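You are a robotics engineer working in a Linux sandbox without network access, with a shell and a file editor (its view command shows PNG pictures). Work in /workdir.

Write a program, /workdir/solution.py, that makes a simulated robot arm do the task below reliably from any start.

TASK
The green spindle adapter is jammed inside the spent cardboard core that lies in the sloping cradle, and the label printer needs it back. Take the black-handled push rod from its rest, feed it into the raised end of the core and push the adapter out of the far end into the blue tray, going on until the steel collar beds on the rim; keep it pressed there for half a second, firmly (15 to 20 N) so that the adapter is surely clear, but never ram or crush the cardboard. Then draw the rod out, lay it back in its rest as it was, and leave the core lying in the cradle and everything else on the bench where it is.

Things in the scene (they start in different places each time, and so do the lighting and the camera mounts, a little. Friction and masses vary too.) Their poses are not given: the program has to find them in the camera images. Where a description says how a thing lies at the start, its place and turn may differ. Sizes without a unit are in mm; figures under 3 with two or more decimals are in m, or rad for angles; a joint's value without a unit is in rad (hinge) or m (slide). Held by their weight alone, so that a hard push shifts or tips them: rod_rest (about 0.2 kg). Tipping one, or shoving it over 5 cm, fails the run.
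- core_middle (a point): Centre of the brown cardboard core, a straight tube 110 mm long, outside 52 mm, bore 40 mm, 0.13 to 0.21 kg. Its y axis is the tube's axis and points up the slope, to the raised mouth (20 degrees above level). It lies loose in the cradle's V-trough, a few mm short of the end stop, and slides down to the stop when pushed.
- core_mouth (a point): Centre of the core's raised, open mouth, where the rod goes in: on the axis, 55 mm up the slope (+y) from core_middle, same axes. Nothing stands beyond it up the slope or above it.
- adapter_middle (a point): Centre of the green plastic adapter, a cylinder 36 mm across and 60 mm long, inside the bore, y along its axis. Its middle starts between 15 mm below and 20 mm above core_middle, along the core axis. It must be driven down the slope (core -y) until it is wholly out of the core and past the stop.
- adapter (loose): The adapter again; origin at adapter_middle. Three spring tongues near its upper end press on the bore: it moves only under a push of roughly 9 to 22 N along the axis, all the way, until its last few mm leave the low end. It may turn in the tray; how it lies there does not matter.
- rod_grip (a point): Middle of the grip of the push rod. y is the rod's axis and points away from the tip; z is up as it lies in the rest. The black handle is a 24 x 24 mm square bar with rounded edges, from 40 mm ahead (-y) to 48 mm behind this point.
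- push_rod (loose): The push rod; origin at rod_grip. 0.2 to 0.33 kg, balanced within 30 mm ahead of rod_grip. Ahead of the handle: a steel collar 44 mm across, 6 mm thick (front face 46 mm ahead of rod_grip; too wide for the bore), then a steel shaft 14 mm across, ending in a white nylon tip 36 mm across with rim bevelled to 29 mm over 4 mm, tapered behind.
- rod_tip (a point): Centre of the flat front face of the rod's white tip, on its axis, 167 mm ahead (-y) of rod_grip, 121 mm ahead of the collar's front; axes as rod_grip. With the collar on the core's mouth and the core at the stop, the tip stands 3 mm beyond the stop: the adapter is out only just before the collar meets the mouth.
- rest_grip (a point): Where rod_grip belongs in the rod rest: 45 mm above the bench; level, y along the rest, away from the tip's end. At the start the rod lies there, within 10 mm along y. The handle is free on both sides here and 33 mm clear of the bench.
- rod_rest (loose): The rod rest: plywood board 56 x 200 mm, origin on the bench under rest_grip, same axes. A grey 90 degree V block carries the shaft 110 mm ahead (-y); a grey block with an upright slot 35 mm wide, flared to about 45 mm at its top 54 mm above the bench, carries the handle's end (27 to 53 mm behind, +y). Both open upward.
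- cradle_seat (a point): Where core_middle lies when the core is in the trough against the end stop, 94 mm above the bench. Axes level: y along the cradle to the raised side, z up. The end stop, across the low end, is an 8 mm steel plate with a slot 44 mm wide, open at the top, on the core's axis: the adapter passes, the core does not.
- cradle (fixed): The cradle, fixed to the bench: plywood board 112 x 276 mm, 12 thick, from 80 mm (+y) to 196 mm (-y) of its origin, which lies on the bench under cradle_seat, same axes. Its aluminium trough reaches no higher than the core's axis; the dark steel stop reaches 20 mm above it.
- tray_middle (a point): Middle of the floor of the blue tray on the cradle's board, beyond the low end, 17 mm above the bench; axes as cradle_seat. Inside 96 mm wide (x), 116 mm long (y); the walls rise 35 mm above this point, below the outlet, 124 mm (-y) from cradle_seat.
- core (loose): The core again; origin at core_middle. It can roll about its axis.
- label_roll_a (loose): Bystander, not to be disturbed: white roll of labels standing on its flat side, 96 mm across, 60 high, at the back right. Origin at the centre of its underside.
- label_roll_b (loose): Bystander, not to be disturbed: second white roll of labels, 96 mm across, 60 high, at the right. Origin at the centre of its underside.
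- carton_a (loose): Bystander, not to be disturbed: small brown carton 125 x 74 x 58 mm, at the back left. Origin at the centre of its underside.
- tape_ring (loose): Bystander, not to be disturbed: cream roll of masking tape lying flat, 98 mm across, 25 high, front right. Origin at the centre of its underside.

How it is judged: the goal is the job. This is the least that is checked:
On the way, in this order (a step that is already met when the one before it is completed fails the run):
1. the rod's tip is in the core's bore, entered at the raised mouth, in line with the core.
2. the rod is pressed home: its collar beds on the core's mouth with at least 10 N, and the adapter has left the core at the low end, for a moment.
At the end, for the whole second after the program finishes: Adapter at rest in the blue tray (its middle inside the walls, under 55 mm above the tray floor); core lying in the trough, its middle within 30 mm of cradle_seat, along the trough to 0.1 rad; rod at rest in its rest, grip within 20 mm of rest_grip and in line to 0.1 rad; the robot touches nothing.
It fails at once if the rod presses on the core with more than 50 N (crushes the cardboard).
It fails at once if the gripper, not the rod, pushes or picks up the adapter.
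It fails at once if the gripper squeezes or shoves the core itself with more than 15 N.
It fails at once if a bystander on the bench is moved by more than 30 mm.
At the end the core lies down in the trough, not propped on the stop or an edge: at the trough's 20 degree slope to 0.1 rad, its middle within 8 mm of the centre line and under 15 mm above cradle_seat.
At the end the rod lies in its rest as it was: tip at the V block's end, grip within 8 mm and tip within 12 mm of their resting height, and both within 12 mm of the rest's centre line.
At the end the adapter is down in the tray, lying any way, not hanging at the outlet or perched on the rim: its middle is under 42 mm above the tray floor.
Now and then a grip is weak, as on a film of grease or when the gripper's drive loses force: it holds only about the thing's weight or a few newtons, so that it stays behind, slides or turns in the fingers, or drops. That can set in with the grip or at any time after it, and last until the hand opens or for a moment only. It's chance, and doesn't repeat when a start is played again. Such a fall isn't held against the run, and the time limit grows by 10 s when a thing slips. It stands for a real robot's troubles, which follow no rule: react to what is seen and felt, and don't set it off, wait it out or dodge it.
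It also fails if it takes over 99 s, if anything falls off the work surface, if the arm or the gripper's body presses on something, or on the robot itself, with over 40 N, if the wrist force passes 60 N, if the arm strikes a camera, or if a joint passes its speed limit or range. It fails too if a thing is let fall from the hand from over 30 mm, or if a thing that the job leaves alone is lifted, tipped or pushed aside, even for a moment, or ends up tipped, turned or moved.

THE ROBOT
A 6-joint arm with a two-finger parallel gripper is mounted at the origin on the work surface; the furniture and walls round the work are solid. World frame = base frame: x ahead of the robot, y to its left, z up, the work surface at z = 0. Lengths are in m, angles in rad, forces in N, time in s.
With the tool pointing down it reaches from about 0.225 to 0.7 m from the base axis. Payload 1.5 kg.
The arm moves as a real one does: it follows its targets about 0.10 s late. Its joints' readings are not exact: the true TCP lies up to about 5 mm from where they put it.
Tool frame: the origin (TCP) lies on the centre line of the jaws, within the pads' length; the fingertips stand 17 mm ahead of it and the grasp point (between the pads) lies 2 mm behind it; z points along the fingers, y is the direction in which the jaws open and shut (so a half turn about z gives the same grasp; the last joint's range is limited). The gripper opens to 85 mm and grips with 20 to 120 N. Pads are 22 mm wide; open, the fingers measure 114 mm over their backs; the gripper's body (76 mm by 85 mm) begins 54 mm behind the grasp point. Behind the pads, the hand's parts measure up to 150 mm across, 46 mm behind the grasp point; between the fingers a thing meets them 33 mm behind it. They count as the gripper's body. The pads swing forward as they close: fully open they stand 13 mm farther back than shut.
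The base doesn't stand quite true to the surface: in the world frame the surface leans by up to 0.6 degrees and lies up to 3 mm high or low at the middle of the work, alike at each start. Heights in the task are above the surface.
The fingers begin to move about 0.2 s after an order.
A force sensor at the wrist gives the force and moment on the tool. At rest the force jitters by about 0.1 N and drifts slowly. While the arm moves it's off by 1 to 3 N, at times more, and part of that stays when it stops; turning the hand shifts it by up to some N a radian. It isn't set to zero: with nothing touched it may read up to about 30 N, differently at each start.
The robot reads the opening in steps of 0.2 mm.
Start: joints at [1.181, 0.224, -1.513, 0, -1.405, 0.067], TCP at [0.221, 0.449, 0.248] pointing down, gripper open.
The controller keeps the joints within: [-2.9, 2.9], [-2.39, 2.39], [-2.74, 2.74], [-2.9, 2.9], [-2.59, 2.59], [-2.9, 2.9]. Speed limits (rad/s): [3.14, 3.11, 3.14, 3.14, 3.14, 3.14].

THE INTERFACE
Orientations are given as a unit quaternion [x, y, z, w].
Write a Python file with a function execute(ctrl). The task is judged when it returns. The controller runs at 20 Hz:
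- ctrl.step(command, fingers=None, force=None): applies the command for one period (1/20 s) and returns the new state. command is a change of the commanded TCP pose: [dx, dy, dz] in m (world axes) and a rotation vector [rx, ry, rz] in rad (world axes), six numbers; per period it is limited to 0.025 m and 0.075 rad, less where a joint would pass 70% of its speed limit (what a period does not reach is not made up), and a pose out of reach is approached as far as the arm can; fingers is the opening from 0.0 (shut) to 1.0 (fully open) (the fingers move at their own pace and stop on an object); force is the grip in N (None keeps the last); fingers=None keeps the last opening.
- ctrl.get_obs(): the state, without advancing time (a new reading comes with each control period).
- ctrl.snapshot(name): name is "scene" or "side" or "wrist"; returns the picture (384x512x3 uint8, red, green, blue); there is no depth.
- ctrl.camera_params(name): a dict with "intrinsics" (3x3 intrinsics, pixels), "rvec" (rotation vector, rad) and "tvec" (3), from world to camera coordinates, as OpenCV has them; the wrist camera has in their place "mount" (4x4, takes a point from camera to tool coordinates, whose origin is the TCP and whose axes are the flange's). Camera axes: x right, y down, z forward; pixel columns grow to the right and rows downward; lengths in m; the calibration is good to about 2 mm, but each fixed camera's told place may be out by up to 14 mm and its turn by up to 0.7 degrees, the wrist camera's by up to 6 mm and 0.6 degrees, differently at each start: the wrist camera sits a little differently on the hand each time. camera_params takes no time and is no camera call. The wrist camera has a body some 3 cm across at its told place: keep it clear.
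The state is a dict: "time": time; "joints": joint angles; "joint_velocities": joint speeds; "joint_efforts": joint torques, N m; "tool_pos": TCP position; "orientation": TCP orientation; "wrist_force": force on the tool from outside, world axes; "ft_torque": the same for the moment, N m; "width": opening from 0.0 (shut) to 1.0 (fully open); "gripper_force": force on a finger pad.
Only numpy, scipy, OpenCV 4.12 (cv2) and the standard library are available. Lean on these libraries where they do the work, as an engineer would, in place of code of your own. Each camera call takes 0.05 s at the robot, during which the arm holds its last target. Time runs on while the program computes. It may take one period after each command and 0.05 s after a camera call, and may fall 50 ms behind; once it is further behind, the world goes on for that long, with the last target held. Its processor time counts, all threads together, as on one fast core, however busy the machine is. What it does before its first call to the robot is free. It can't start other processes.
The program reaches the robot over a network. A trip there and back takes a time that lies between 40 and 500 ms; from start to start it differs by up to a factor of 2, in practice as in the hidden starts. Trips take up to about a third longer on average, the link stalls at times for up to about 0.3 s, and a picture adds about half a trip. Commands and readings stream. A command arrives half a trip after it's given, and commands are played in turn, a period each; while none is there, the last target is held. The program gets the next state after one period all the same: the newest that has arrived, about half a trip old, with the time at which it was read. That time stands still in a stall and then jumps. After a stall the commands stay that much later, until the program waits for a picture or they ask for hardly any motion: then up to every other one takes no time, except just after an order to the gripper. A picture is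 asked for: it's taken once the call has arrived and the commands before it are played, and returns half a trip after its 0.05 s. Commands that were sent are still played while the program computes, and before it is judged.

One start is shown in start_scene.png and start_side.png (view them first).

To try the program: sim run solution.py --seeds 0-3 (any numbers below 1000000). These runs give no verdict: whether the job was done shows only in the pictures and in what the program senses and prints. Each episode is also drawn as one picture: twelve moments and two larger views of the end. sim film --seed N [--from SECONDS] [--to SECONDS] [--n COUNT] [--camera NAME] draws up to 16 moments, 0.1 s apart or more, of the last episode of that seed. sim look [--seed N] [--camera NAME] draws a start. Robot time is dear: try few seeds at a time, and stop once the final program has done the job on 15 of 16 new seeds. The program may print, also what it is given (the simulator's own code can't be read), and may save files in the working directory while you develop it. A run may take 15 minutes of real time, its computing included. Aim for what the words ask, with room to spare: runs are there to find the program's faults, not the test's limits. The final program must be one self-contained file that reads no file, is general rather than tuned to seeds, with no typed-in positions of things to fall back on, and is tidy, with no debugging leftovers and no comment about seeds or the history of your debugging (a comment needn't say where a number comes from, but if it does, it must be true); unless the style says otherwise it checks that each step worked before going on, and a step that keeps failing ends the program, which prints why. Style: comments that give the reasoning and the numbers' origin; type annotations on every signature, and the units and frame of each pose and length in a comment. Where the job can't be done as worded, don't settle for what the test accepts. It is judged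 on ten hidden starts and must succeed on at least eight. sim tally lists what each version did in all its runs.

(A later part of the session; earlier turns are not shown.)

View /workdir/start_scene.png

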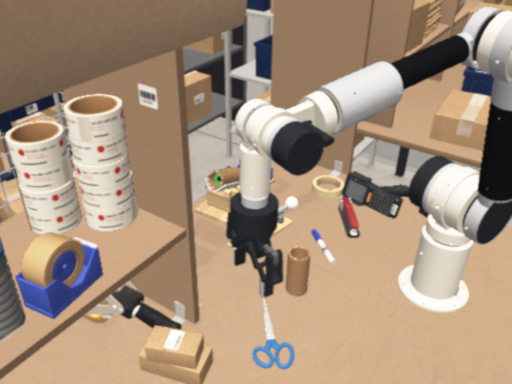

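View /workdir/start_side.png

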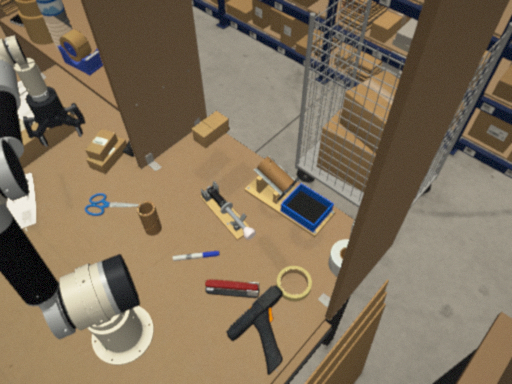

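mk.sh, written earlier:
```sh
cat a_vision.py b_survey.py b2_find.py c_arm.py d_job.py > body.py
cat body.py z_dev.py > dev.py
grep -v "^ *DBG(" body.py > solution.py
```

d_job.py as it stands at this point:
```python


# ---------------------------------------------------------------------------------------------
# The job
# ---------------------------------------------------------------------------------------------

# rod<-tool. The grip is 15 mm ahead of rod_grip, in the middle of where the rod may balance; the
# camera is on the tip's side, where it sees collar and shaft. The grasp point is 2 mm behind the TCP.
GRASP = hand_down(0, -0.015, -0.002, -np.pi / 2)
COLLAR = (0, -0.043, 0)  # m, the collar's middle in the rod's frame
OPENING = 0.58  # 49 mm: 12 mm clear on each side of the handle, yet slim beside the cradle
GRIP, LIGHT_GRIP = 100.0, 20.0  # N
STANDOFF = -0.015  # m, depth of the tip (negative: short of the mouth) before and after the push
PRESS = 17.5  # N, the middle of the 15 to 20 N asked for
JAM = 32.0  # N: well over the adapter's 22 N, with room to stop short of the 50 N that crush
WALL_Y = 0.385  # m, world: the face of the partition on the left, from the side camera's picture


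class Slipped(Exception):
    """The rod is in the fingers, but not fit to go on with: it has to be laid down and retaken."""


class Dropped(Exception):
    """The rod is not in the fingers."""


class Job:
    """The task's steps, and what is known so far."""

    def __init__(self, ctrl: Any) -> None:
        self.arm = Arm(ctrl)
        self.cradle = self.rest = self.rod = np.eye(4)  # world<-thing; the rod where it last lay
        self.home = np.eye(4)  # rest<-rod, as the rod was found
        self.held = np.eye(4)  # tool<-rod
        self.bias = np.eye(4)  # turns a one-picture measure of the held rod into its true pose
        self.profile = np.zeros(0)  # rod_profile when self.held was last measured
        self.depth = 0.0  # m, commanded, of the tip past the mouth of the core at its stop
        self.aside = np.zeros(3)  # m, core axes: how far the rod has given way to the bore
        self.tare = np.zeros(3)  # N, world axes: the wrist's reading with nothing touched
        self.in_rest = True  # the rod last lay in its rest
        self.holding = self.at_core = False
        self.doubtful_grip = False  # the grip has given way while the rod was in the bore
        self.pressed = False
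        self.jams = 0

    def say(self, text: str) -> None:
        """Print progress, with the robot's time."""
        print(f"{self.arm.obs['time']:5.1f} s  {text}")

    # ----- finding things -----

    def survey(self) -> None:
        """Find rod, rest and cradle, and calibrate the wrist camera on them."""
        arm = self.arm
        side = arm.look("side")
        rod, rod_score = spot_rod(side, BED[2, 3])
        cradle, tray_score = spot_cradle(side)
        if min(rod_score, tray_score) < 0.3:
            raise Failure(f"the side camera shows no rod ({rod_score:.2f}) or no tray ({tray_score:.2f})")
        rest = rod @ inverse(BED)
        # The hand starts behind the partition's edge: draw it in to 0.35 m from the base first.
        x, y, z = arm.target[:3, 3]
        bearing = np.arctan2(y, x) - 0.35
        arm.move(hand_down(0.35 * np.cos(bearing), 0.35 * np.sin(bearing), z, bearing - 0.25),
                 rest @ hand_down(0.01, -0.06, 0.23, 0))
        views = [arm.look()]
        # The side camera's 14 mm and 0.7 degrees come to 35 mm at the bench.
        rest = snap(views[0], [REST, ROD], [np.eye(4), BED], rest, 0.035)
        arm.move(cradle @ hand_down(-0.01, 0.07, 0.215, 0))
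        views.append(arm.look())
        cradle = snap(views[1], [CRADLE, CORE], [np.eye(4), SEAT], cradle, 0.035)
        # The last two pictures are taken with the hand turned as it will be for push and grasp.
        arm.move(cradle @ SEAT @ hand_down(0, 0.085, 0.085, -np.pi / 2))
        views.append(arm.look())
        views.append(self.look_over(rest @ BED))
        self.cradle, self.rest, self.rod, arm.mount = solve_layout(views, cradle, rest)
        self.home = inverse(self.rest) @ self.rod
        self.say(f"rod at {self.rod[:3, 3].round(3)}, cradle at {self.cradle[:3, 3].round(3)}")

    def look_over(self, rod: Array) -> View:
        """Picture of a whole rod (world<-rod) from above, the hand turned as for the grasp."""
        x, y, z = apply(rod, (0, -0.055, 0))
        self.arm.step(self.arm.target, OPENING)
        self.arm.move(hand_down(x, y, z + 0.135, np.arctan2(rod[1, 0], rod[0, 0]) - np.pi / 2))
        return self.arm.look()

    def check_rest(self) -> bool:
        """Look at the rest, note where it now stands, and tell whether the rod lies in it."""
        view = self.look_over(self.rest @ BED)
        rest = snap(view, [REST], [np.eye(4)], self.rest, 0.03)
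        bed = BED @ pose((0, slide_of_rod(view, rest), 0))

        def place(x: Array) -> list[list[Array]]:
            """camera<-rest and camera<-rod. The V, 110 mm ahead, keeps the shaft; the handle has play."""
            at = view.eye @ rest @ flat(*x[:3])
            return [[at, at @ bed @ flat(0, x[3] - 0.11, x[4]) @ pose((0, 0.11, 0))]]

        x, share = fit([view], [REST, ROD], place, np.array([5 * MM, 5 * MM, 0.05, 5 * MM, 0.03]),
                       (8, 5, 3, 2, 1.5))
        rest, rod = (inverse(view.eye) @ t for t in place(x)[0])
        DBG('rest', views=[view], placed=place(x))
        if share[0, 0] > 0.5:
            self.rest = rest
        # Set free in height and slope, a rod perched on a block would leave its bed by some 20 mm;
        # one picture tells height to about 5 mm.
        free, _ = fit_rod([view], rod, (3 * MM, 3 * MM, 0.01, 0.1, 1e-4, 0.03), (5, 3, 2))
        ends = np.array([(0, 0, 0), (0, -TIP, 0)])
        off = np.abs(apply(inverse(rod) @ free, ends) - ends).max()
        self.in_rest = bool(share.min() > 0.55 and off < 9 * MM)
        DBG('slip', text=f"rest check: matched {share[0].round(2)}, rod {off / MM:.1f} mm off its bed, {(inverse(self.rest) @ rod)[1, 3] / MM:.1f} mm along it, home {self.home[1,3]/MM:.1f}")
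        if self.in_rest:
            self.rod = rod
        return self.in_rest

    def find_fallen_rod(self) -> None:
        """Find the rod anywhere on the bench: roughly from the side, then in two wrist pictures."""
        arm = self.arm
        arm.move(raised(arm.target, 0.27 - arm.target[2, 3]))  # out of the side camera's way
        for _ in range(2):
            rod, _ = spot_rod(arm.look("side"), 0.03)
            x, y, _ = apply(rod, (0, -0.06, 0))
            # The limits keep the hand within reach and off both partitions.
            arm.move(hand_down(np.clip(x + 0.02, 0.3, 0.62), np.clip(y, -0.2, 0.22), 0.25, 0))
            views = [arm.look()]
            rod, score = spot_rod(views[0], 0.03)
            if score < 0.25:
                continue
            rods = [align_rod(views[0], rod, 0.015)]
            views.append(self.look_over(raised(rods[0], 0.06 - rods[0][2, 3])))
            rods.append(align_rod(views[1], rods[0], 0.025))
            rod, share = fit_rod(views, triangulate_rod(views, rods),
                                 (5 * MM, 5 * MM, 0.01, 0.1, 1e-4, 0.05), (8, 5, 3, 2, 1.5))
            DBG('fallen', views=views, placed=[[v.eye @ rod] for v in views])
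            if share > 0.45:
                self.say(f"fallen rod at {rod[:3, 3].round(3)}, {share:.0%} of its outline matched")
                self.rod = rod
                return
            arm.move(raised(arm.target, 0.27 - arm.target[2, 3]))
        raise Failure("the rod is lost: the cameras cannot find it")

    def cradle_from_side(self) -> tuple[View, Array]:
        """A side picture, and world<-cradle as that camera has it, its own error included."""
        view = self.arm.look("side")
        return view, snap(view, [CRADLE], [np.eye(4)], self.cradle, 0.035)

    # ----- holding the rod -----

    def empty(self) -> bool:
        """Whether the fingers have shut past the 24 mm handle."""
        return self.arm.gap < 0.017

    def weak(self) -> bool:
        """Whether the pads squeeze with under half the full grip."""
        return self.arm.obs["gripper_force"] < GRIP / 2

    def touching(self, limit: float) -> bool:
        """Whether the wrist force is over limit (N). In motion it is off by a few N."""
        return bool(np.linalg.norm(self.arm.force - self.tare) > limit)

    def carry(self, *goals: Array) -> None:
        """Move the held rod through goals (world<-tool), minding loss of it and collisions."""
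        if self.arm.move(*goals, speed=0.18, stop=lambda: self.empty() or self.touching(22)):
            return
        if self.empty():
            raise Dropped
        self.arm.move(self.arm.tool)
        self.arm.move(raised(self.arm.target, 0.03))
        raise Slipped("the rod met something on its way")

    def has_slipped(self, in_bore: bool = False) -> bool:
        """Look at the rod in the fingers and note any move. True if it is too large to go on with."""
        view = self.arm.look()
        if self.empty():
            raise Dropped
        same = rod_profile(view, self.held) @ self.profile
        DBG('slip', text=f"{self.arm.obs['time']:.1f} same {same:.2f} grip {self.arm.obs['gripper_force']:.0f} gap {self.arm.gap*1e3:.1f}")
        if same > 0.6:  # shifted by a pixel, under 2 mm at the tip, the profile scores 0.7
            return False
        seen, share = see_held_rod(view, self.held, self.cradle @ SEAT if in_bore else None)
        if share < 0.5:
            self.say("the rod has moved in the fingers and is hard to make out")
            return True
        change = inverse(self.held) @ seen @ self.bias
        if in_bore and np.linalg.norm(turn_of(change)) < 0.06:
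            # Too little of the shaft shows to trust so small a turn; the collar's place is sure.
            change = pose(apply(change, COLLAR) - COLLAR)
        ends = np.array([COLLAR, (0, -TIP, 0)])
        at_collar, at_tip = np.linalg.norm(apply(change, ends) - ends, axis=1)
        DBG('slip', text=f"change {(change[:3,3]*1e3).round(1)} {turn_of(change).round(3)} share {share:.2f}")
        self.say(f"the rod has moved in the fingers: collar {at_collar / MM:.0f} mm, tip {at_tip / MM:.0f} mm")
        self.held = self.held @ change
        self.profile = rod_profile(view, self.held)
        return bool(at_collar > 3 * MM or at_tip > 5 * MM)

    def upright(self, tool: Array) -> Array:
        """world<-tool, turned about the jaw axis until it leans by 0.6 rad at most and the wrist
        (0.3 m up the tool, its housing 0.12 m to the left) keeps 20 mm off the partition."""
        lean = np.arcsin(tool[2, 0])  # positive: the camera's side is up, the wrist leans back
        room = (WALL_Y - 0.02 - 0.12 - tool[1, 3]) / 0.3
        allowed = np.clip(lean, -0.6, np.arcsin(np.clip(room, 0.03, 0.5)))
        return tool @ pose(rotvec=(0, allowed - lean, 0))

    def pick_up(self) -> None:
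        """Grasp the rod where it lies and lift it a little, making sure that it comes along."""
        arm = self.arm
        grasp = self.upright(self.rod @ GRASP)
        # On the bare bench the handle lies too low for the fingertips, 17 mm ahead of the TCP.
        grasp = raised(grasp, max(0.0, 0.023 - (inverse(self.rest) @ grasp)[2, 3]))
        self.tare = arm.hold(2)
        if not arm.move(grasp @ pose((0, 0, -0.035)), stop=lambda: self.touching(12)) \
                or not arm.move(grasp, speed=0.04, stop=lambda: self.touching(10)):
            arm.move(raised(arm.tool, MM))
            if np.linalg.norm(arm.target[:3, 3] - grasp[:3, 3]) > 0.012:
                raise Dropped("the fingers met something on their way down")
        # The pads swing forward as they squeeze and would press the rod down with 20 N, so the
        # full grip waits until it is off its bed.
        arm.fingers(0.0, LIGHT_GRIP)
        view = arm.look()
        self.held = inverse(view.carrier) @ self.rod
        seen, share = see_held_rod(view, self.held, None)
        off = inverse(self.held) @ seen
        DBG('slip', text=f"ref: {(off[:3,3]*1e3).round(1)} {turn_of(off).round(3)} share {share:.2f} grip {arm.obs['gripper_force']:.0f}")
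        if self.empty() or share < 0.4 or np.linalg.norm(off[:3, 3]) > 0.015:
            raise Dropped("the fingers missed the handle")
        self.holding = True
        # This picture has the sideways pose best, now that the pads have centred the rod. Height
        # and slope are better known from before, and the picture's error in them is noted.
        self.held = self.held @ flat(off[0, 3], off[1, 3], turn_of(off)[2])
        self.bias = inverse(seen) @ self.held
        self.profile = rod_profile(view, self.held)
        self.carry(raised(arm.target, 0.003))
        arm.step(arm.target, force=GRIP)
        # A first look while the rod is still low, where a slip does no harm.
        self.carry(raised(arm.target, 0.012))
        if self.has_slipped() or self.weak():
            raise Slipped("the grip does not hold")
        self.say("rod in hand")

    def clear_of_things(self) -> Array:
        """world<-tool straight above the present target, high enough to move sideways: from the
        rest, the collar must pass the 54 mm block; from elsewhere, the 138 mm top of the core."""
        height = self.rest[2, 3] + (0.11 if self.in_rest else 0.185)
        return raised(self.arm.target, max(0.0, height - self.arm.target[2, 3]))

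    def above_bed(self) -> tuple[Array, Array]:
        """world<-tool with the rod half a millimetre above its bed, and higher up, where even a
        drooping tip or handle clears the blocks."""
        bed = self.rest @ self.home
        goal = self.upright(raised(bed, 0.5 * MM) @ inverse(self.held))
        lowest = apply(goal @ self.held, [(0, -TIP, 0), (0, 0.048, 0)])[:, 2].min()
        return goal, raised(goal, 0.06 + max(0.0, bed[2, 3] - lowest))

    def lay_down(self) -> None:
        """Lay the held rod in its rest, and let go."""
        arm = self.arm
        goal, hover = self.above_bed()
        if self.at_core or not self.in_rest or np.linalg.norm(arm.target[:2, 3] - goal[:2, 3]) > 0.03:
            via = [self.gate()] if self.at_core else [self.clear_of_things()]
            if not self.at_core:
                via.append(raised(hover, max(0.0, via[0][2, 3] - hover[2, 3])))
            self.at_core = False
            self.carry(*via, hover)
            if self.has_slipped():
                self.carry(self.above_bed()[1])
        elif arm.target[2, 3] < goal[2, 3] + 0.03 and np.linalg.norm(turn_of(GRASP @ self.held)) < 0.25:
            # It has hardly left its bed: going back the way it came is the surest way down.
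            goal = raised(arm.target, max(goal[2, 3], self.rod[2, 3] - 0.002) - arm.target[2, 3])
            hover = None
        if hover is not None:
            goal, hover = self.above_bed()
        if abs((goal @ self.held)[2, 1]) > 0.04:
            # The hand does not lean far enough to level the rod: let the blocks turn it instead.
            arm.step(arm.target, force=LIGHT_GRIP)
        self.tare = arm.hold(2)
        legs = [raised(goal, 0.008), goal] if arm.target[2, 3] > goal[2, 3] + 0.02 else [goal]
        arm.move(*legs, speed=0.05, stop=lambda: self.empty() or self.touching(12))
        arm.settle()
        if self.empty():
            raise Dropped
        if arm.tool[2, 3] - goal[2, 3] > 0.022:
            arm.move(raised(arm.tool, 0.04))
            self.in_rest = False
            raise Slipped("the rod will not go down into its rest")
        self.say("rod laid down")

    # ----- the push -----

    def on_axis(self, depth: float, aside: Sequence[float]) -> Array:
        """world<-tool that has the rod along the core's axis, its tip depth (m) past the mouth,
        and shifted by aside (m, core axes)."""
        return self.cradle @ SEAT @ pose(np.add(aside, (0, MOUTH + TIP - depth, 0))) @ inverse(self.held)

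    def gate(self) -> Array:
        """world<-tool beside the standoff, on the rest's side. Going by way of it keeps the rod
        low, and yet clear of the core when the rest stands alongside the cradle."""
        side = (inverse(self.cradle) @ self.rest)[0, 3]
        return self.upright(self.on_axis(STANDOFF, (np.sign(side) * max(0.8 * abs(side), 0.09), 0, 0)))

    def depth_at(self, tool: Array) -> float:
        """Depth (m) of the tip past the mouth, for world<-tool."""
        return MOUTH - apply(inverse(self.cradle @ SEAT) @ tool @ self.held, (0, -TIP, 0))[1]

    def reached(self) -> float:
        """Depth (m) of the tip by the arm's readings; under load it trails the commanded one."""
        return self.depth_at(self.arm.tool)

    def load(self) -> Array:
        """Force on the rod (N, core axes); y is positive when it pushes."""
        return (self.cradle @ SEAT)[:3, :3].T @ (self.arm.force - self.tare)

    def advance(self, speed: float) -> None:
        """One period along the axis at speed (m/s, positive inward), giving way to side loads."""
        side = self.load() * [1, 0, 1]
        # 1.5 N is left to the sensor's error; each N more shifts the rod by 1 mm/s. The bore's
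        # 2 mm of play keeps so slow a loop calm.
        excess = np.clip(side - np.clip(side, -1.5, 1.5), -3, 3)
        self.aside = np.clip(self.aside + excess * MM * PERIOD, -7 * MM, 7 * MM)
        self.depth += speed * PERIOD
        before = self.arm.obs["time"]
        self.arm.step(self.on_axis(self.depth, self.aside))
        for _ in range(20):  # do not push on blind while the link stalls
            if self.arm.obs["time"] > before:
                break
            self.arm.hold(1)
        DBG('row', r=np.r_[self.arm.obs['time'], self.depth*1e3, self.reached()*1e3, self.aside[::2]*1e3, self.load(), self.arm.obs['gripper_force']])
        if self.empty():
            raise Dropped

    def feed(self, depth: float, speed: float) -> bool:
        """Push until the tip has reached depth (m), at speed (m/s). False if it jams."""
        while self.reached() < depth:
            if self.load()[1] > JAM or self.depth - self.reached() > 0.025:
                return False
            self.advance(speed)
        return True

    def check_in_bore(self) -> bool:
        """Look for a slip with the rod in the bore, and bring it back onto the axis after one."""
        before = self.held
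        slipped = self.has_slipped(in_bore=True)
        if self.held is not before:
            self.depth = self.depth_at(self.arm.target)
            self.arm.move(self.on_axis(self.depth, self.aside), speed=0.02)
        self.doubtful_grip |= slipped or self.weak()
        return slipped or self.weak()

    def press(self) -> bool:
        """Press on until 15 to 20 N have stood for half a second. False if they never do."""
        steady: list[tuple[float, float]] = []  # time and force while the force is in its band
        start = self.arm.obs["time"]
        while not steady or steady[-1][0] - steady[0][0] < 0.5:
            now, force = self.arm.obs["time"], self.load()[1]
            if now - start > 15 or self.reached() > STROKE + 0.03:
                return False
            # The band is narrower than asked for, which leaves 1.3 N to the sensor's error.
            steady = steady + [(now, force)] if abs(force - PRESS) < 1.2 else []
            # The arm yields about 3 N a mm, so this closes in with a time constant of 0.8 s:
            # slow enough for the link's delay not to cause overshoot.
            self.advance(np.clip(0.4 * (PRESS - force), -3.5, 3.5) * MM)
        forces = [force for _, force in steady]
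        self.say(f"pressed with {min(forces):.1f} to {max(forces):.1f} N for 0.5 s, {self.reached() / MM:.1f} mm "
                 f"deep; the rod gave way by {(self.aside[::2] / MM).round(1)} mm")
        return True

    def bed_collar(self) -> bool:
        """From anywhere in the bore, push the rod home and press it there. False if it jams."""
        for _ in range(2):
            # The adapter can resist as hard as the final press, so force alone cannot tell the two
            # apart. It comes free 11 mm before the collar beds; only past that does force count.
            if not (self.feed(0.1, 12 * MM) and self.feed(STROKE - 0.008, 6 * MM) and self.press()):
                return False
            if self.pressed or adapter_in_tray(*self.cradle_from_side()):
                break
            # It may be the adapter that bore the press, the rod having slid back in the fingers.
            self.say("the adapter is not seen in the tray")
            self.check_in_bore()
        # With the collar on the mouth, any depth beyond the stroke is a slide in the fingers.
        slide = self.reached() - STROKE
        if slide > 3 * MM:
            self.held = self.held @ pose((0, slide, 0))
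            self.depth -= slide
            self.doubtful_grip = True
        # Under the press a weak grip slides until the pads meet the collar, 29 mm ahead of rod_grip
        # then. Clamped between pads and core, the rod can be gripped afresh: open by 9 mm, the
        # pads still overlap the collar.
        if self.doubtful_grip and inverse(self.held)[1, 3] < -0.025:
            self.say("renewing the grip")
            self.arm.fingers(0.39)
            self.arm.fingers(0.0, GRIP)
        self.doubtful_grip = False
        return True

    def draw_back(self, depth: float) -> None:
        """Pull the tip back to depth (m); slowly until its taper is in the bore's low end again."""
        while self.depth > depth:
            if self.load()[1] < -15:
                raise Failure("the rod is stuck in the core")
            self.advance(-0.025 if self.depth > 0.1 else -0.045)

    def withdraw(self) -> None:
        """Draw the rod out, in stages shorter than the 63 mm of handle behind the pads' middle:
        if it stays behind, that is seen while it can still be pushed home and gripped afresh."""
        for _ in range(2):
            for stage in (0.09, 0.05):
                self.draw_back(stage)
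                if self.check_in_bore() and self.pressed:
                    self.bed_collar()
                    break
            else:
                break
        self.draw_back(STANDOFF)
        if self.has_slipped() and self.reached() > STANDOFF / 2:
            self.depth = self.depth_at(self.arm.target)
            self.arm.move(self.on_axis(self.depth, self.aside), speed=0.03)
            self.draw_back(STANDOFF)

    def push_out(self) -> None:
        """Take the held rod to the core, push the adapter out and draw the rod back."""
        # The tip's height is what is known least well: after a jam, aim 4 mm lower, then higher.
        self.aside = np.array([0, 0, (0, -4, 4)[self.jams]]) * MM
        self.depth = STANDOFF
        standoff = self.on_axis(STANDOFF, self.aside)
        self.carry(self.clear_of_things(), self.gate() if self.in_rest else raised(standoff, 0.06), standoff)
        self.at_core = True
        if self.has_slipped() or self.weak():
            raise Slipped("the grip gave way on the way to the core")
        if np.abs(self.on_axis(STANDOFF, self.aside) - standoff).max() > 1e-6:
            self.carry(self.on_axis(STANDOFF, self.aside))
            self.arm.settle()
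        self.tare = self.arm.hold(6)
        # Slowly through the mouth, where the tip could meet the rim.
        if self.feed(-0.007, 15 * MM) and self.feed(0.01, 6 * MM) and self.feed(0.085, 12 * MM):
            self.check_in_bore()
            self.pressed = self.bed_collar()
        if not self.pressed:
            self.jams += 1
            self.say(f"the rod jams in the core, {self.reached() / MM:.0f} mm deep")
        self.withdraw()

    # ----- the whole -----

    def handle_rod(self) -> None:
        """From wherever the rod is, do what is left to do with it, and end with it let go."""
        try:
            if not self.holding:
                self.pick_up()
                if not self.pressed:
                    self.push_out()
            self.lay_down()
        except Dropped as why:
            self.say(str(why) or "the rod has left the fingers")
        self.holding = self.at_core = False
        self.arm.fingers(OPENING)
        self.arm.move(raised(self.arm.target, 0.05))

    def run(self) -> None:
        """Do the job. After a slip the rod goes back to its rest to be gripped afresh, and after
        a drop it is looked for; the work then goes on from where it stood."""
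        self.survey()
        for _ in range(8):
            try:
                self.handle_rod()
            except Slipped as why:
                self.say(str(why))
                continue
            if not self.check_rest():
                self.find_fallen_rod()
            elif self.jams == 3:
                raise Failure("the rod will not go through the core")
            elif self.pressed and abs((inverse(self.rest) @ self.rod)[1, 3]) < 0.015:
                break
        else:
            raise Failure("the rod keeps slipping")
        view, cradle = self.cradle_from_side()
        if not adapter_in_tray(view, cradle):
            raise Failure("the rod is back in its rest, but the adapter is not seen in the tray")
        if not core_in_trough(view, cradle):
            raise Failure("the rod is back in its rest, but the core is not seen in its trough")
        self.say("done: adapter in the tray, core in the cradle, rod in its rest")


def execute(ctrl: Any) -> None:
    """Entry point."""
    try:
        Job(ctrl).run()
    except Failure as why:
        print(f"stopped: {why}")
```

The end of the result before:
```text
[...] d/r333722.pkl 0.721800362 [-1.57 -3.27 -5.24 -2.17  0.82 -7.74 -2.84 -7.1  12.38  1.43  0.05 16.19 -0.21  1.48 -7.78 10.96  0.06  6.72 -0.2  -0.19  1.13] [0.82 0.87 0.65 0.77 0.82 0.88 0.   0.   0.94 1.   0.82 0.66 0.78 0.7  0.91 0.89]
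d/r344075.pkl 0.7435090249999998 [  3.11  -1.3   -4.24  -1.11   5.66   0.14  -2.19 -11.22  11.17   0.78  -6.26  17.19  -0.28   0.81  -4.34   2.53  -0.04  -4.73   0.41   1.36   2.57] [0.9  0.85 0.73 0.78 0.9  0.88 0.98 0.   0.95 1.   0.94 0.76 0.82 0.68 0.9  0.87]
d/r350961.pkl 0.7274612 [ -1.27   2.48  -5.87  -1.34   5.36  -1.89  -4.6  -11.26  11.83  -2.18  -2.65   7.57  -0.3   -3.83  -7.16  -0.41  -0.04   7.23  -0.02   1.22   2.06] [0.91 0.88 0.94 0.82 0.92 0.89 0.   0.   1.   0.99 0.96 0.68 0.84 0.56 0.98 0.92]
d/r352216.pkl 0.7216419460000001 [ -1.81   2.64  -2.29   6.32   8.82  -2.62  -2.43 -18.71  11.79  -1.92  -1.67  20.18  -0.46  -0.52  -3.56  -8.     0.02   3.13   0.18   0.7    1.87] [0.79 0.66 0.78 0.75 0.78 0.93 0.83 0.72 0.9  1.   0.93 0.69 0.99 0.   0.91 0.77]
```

```bash
cd /workdir; cat > ed.py <<'E'
def sub(f,*pairs):
    s=open(f).read()
    for a,b in pairs:
        assert a in s,a
        s=s.replace(a,b)
    open(f,'w').write(s)
def between(f,a,b,new):
    s=open(f).read();i=s.index(a);j=s.index(b,i)
    open(f,'w').write(s[:i]+new+s[j:])
E
python3 - <<'E'
from ed import *
f='d_job.py'
between(f,"        elif arm.target[2, 3] < goal[2, 3] + 0.03","        if abs((goal @ self.held)","            goal, _ = self.above_bed()\n")
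sub(f,("self.touching(22)","self.touching(15)"))
between(f,"        for _ in range(2):\n            # The adapter can","        # With the collar on the mouth",'''        # The adapter can resist as hard as the final press, so force alone cannot tell the two
        # apart. It comes free 11 mm before the collar beds; only past that does force count.
        if not (self.feed(0.1, 12 * MM) and self.feed(STROKE - 0.008, 6 * MM) and self.press()):
            return False
''')
between(f,"    def withdraw(self)","        self.draw_back(STANDOFF)\n        if self.has",'''    def withdraw(self) -> None:
        """Draw the rod out, in stages shorter than the 63 mm of handle behind the pads' middle:
        if it stays behind, that is seen while it can still be pushed home and gripped afresh."""
        for _ in range(3 if self.pressed else 0):
            self.draw_back(0.09)
            if not adapter_in_tray(*self.cradle_from_side()):
                # The adapter may have borne the press, the rod having slid back in the fingers.
                self.say("the adapter is not seen in the tray")
                self.check_in_bore()
            elif not self.check_in_bore():
                self.draw_back(0.05)
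                if not self.check_in_bore():
                    break
            self.bed_collar()
''')
E
sh mk.sh; time sim run dev.py --seeds 3-6
```

```text
seed 3: ran (68.15 s, 2.85 s of it while the program computed)
  peaks (forces smoothed over 0.04 s; joint_speed as a share of its limit): {'wrist_N': 16.85, 'joint_speed': 0.27}
  printed:
    d/r352216.pkl
    survey: outlines matched: core [0.93 1.  ], rod [0.76 0.77]
     10.8 s  rod at [0.461 0.241 0.04 ], cradle at [ 0.523 -0.02   0.   ]
          # ref: [0.3 0.3 2.6] [ 0.014 -0.    -0.001] share 0.86 grip 22
          # 16.6 same 0.97 grip 98 gap 22.3
     16.6 s  rod in hand
          # 19.4 same -0.31 grip 102 gap 22.1
          # change [-0.1 -2.1 -5.2] [ 0.019 -0.     0.008] share 0.86
     19.4 s  the rod has moved in the fingers: collar 6 mm, tip 9 mm
     19.4 s  the grip gave way on the way to the core
          # 21.8 same 0.99 grip 102 gap 22.1
     23.7 s  rod laid down
          # rest check: matched [0.93 0.84], rod 2.8 mm off its bed, 3.2 mm along it, home 3.2
          # ref: [0.3 0.2 2.5] [ 0.014 -0.    -0.   ] share 0.90 grip 22
          # 31.9 same 0.97 grip 98 gap 22.3
     31.9 s  rod in hand
          # 34.5 same 0.95 grip 98 gap 22.3
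          # 45.1 same 0.93 grip 98 gap 22.3
     52.4 s  pressed with 16.3 to 17.6 N for 0.5 s, 120.2 mm deep; the rod gave way by [0. 1.] mm
          # green 265 at [0.001 0.013 0.018]
          # 55.0 same 0.88 grip 102 gap 22.3
          # 56.5 same 0.91 grip 102 gap 22.3
          # 58.7 same 0.93 grip 102 gap 22.3
          # 61.1 same 0.93 grip 102 gap 22.3
     63.0 s  rod laid down
          # rest check: matched [0.94 0.85], rod 3.3 mm off its bed, 3.3 mm along it, home 3.2
          # green 263 at [0.002 0.013 0.018]
          # core [-0.002 -0.002  0.   ] 0.44
     66.4 s  done: adapter in the tray, core in the cradle, rod in its rest
seed 4: ran (69.9 s, 3.1 s of it while the program computed)
  peaks (forces smoothed over 0.04 s; joint_speed as a share of its limit): {'wrist_N': 16.35, 'joint_speed': 0.26}
  printed:
    d/r350961.pkl
    survey: outlines matched: core [0.88 1.  ], rod [0.81 0.89]
     10.4 s  rod at [0.417 0.225 0.04 ], cradle at [ 0.547  0.058 -0.005]
          # ref: [ 0.1  0.4 -1.5] [0.01  0.    0.007] share 0.88 grip 21
          # 16.3 same 0.88 grip 51 gap 23.0
     16.3 s  rod in hand
          # 19.3 same -0.26 grip 101 gap 21.8
          # change [-0.   0.7 -9. ] [ 0.066 -0.    -0.003] share 0.95
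     19.3 s  the rod has moved in the fingers: collar 12 mm, tip 20 mm
     19.3 s  the grip gave way on the way to the core
          # 21.7 same 0.99 grip 101 gap 21.8
     23.6 s  rod laid down
          # rest check: matched [0.95 0.89], rod 3.9 mm off its bed, 6.9 mm along it, home 7.3
          # ref: [ 0.3  0.6 -1.4] [0.013 0.    0.005] share 0.85 grip 8
          # 31.8 same 0.09 grip 98 gap 22.3
          # change [ 0.  -0.2 -1.1] [0.004 0.    0.002] share 0.90
     31.8 s  the rod has moved in the fingers: collar 1 mm, tip 2 mm
     31.8 s  rod in hand
          # 34.9 same 0.99 grip 98 gap 22.3
          # 45.9 same 0.99 grip 98 gap 22.3
     54.0 s  pressed with 16.4 to 17.2 N for 0.5 s, 121.1 mm deep; the rod gave way by [0.  0.1] mm
          # green 237 at [0.002 0.009 0.018]
          # 56.9 same 0.99 grip 102 gap 22.3
          # 58.6 same 0.99 grip 102 gap 22.3
          # 60.7 same 0.99 grip 102 gap 22.3
          # 62.9 same 1.00 grip 102 gap 22.3
     64.8 s  rod laid down
          # rest check: matched [0.93 0.83], rod 4.1 mm off its bed, 7.3 mm along it, home 7.3
          # green 236 at [0.001 0.009 0.018]
          # core [ 0.    -0.002  0.   ] 0.41
     68.2 s  done: adapter in the tray, core in the cradle, rod in its rest
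seed 5: ran (55.52 s, 2.52 s of it while the program computed)
  peaks (forces smoothed over 0.04 s; joint_speed as a share of its limit): {'wrist_N': 16.01, 'joint_speed': 0.33}
  printed:
    d/r326108.pkl
    survey: outlines matched: core [0.91 0.99], rod [0.8  0.81]
     11.5 s  rod at [0.449 0.046 0.042], cradle at [ 0.602 -0.011 -0.005]
          # ref: [-0.1  0.9 -2.3] [ 0.003 -0.     0.001] share 0.79 grip 21
          # 17.4 same 0.97 grip 99 gap 22.3
     17.4 s  rod in hand
          # 20.7 same 0.94 grip 99 gap 22.3
          # 31.5 same 0.95 grip 99 gap 22.3
     39.5 s  pressed with 16.5 to 17.1 N for 0.5 s, 119.8 mm deep; the rod gave way by [-0.   0.5] mm
          # green 281 at [0.003 0.007 0.018]
          # 42.1 same 0.93 grip 99 gap 22.3
          # 43.8 same 0.93 grip 99 gap 22.3
          # 45.9 same 0.93 grip 99 gap 22.3
          # 48.4 same 0.94 grip 99 gap 22.3
     50.3 s  rod laid down
          # rest check: matched [0.91 0.84], rod 1.8 mm off its bed, -2.5 mm along it, home -1.7
          # green 284 at [0.003 0.007 0.018]
          # core [0.002 0.    0.   ] 0.42
     53.8 s  done: adapter in the tray, core in the cradle, rod in its rest
seed 6: ran (52.44 s, 2.52 s of it while the program computed)
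  peaks (forces smoothed over 0.04 s; joint_speed as a share of its limit): {'wrist_N': 17.78, 'joint_speed': 0.46}
  printed:
    d/r334701.pkl
    survey: outlines matched: core [0.92 1.  ], rod [0.84 0.88]
     10.5 s  rod at [0.421 0.268 0.043], cradle at [ 0.57   0.062 -0.002]
          # ref: [-0.3  0.8 -0.4] [ 0.012 -0.     0.002] share 0.92 grip 24
          # 16.1 same 0.95 grip 98 gap 22.3
     16.1 s  rod in hand
          # 19.2 same 0.95 grip 98 gap 22.3
          # 30.5 same 0.94 grip 98 gap 22.3
     37.2 s  pressed with 17.1 to 17.5 N for 0.5 s, 120.4 mm deep; the rod gave way by [-1.5  1.4] mm
          # green 281 at [-0.005 -0.015  0.018]
          # 39.5 same 0.85 grip 105 gap 22.1
          # 41.0 same 0.85 grip 105 gap 22.1
          # 43.0 same 0.85 grip 105 gap 22.1
          # 45.6 same 0.84 grip 105 gap 22.1
     47.4 s  rod laid down
          # rest check: matched [0.93 0.88], rod 2.8 mm off its bed, 4.6 mm along it, home 5.2
          # green 286 at [-0.005 -0.014  0.018]
          # core [ 0.    -0.002  0.   ] 0.39
     50.8 s  done: adapter in the tray, core in the cradle, rod in its rest
seed 3 drawn, picture: /workdir/pics/film_12_3.png
seed 4 drawn, picture: /workdir/pics/film_12_4.png
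seed 5 drawn, picture: /workdir/pics/film_12_5.png
seed 6 drawn, picture: /workdir/pics/film_12_6.png
4 run

real	1m35.764s
user	0m0.024s
sys	0m0.011s
```

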